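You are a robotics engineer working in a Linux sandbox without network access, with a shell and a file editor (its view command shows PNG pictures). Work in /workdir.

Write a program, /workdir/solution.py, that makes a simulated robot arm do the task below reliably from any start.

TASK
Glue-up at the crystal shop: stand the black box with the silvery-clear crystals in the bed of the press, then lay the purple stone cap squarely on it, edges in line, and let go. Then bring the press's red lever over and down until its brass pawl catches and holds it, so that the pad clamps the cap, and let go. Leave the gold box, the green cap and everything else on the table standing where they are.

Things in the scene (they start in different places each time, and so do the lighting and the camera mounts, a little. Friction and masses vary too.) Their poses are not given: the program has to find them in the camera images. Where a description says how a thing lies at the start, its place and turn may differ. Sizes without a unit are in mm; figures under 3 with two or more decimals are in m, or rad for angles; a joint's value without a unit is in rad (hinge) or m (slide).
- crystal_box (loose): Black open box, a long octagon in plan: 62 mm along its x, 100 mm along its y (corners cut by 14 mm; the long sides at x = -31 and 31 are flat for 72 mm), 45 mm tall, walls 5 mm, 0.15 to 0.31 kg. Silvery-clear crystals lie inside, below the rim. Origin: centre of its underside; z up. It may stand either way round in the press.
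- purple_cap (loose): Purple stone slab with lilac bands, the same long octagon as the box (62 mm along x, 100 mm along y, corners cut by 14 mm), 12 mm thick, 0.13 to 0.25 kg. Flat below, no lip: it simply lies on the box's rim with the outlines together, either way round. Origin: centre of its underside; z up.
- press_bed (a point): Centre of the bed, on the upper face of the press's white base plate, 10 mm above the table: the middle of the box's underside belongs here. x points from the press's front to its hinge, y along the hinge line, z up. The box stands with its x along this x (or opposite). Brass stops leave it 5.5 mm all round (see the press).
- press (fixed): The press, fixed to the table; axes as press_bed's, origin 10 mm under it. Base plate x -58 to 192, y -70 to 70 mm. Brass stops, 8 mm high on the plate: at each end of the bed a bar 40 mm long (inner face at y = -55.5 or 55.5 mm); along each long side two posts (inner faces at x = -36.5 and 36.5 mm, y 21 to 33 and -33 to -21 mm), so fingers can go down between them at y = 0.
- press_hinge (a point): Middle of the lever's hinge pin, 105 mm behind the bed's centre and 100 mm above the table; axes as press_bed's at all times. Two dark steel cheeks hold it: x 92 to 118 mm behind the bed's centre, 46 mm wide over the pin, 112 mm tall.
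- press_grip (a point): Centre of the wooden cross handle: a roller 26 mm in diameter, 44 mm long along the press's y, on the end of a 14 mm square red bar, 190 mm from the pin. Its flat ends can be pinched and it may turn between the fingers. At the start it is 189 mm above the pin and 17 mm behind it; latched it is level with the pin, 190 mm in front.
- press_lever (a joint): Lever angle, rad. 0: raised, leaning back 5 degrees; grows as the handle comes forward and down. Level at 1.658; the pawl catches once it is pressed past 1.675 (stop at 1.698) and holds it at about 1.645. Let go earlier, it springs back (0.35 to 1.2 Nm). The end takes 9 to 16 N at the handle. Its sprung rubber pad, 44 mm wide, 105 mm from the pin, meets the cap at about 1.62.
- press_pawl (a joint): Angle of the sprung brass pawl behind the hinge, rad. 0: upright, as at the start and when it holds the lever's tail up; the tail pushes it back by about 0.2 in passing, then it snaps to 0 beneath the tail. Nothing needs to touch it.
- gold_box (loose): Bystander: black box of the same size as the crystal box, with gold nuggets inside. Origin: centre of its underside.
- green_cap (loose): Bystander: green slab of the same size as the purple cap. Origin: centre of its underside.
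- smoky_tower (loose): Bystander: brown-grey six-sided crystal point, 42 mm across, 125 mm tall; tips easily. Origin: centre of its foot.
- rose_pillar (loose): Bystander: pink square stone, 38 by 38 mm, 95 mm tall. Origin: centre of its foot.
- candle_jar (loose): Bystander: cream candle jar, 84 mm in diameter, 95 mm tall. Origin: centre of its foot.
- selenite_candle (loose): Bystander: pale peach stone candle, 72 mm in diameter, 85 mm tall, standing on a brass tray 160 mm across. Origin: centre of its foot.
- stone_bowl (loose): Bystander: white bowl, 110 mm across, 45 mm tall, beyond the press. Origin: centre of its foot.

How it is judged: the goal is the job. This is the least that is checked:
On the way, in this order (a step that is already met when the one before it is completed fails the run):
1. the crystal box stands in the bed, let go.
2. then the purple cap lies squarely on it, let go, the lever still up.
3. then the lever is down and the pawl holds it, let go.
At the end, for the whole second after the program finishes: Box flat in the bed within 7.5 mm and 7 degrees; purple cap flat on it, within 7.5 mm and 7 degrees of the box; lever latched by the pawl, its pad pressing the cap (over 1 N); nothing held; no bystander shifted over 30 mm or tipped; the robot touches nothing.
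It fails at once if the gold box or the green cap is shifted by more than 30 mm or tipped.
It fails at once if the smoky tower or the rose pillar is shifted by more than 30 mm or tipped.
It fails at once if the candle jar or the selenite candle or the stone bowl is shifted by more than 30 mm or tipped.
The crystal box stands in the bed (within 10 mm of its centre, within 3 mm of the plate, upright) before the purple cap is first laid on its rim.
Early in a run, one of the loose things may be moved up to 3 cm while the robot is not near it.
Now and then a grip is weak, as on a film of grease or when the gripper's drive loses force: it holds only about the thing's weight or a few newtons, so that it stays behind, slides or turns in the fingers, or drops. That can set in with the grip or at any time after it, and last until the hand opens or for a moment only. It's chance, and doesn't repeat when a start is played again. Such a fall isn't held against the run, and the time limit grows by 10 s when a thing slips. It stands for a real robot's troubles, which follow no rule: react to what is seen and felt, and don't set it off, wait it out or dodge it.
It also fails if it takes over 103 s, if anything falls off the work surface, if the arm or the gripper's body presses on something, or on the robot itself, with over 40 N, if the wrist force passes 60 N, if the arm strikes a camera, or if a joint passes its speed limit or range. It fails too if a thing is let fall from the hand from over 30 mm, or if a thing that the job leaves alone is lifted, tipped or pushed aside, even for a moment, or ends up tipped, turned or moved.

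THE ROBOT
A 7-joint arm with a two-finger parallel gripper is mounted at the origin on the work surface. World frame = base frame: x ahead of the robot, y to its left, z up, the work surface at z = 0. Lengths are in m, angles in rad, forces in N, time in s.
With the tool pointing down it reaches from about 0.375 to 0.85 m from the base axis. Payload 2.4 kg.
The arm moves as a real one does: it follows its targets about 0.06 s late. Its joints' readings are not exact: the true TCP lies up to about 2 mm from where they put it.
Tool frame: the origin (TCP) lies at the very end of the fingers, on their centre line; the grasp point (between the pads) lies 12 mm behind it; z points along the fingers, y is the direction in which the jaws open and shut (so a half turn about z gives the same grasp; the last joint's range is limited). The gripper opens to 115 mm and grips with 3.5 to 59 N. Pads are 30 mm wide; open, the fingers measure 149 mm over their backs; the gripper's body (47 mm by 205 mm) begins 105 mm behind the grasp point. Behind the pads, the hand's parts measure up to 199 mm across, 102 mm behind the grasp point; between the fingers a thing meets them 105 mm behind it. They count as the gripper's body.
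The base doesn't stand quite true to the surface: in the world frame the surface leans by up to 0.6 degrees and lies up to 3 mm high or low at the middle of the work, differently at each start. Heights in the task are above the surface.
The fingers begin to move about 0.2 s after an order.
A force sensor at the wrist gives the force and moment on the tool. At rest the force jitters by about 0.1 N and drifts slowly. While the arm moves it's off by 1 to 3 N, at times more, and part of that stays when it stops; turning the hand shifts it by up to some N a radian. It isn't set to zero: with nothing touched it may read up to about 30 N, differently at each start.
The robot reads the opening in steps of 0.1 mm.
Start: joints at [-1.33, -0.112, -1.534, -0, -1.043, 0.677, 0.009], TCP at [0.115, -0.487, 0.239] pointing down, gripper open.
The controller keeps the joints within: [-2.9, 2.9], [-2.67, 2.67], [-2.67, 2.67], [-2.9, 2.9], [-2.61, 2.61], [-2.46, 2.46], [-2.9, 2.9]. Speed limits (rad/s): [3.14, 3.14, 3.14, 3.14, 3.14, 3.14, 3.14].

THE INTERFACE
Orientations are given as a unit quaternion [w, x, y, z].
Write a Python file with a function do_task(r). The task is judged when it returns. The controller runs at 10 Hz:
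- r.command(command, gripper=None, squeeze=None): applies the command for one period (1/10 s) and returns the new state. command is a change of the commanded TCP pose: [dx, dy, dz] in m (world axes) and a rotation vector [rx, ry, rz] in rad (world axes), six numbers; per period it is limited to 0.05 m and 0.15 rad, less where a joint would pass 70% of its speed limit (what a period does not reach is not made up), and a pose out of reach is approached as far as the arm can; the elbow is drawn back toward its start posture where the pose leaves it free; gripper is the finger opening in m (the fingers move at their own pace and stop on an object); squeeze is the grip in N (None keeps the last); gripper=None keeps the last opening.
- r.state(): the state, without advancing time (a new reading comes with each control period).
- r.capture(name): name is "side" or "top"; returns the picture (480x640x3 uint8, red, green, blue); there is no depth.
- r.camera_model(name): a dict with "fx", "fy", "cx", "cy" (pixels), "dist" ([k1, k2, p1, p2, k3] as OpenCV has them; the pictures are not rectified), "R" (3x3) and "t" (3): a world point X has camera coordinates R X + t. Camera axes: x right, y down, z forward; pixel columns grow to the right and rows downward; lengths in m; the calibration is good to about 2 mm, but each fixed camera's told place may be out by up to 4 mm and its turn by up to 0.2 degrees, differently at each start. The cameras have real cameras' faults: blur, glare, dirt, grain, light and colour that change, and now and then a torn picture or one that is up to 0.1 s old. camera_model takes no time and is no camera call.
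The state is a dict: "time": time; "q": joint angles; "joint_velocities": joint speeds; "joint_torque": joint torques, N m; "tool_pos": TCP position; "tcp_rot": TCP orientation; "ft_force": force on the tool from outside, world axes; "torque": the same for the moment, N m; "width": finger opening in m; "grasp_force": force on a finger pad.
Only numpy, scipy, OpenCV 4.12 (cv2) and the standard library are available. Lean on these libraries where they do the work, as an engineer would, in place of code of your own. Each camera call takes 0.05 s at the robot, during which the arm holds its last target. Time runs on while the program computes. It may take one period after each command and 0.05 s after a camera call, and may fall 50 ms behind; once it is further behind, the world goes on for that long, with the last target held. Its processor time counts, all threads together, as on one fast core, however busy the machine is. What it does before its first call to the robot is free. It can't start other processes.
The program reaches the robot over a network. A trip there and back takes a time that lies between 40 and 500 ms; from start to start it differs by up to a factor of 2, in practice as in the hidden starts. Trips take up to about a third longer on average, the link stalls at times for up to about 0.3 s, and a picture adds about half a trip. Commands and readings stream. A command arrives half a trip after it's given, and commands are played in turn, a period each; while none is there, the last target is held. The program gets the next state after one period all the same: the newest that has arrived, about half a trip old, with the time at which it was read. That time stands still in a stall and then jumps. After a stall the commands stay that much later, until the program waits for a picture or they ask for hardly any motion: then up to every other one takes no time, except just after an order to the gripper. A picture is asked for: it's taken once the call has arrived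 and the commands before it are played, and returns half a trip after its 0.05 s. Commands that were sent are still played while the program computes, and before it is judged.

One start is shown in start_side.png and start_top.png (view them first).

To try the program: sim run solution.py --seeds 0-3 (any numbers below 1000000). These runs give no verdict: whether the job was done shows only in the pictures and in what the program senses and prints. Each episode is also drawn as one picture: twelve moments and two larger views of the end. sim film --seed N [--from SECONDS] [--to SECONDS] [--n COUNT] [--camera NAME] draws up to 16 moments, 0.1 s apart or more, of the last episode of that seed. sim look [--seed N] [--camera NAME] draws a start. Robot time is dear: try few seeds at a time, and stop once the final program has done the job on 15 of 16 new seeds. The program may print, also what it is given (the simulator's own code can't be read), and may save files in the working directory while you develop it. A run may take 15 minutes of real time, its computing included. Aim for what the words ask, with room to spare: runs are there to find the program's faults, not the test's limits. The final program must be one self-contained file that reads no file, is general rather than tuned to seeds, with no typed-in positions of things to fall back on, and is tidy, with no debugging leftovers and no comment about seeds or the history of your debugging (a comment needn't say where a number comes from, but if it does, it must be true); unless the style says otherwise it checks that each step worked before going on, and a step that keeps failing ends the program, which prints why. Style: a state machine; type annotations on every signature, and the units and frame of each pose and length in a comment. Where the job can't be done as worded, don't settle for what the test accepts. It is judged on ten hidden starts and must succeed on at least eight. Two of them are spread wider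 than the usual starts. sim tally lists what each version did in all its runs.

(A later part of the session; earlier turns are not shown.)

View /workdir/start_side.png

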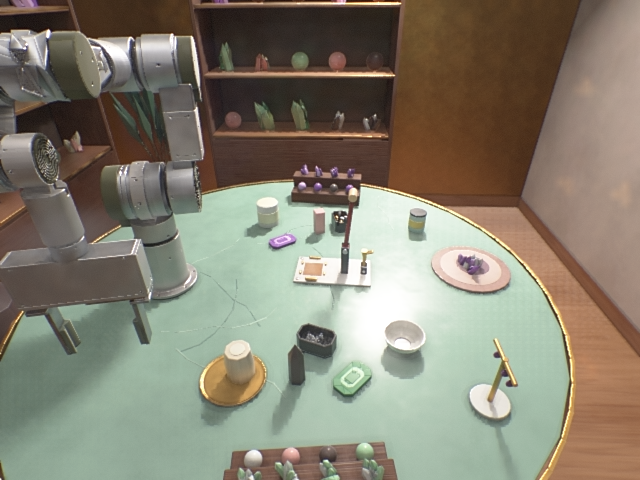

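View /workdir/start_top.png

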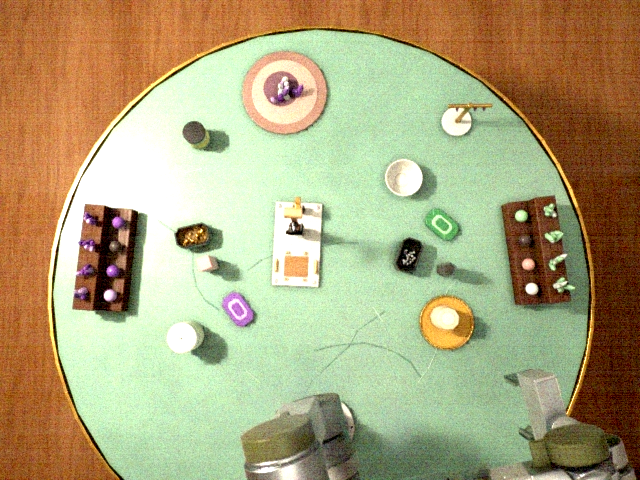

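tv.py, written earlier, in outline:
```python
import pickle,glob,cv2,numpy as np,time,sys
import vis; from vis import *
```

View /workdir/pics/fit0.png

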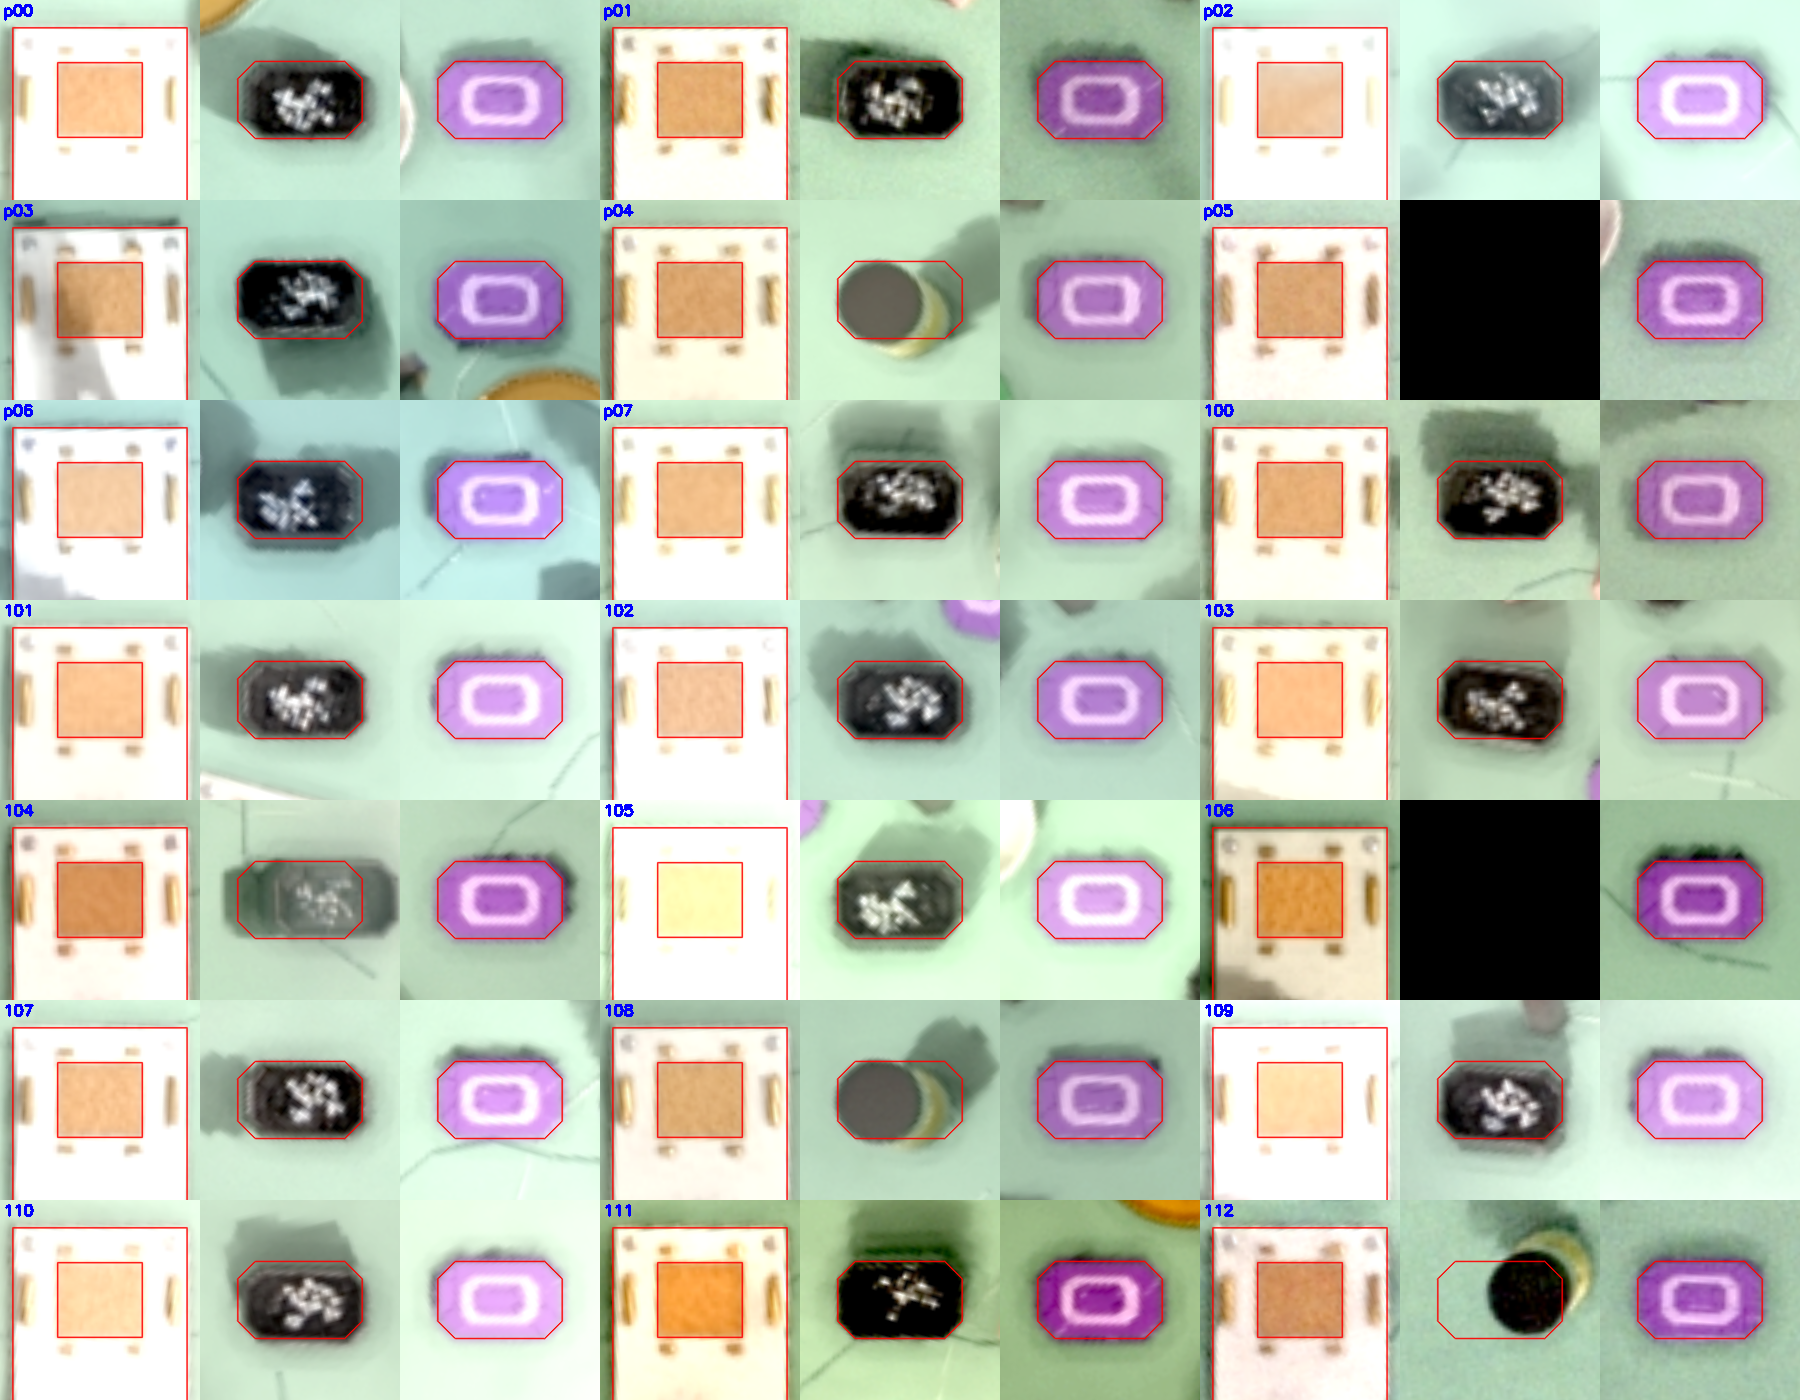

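```bash
cd /workdir; cat > prof.py <<'E'
import cProfile,pstats,time
from tv import *
n,m,im,_,_=sets()[0]
v=View(Camera(m),im)
def f():
    bed=find_bed(v); find_boxes(v,bed); find_caps(v,bed,None)
f()
t=time.process_time();w=time.time();cProfile.run('f()','/tmp/p');print(time.process_time()-t,time.time()-w)
pstats.Stats('/tmp/p').sort_stats('tottime').print_stats(6)
E
python prof.py | tail -16; OPENBLAS_NUM_THREADS=1 python prof.py | head -1; env | grep -i thread
cat > p3.py <<'E'
import os,sys
print({k:v for k,v in os.environ.items() if 'THREAD' in k}, 'numpy' in sys.modules)
import cv2
print(cv2.getNumThreads())
def do_task(r): pass
E
sim run p3.py --seeds 0
```

```text
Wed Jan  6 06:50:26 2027    /tmp/p

         74251 function calls (74147 primitive calls) in 7.006 seconds

   Ordered by: internal time
   List reduced from 332 to 6 due to restriction <6>

   ncalls  tottime  percall  cumtime  percall filename:lineno(function)
      141    6.445    0.046    6.445    0.046 {filter2D}
     2888    0.084    0.000    0.084    0.000 {method 'reduce' of 'numpy.ufunc' objects}
        3    0.059    0.020    6.621    2.207 /workdir/vis.py:182(match)
       59    0.045    0.001    0.049    0.001 /workdir/vis.py:122(project)
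       99    0.017    0.000    0.061    0.001 /workdir/vis.py:93(outside)
      678    0.016    0.000    0.045    0.000 /workdir/vis.py:248(misses)


4.667456058 4.661129951477051
seed 0: ran (1.3 s)
  peaks (forces smoothed over 0.04 s; joint_speed as a share of its limit): {'wrist_N': 0.15, 'joint_speed': 0.0}
  printed:
    {'OPENBLAS_NUM_THREADS': '1', 'OPENCV_FOR_THREADS_NUM': '1', 'OMP_NUM_THREADS': '1'} True
    1
1 run
```

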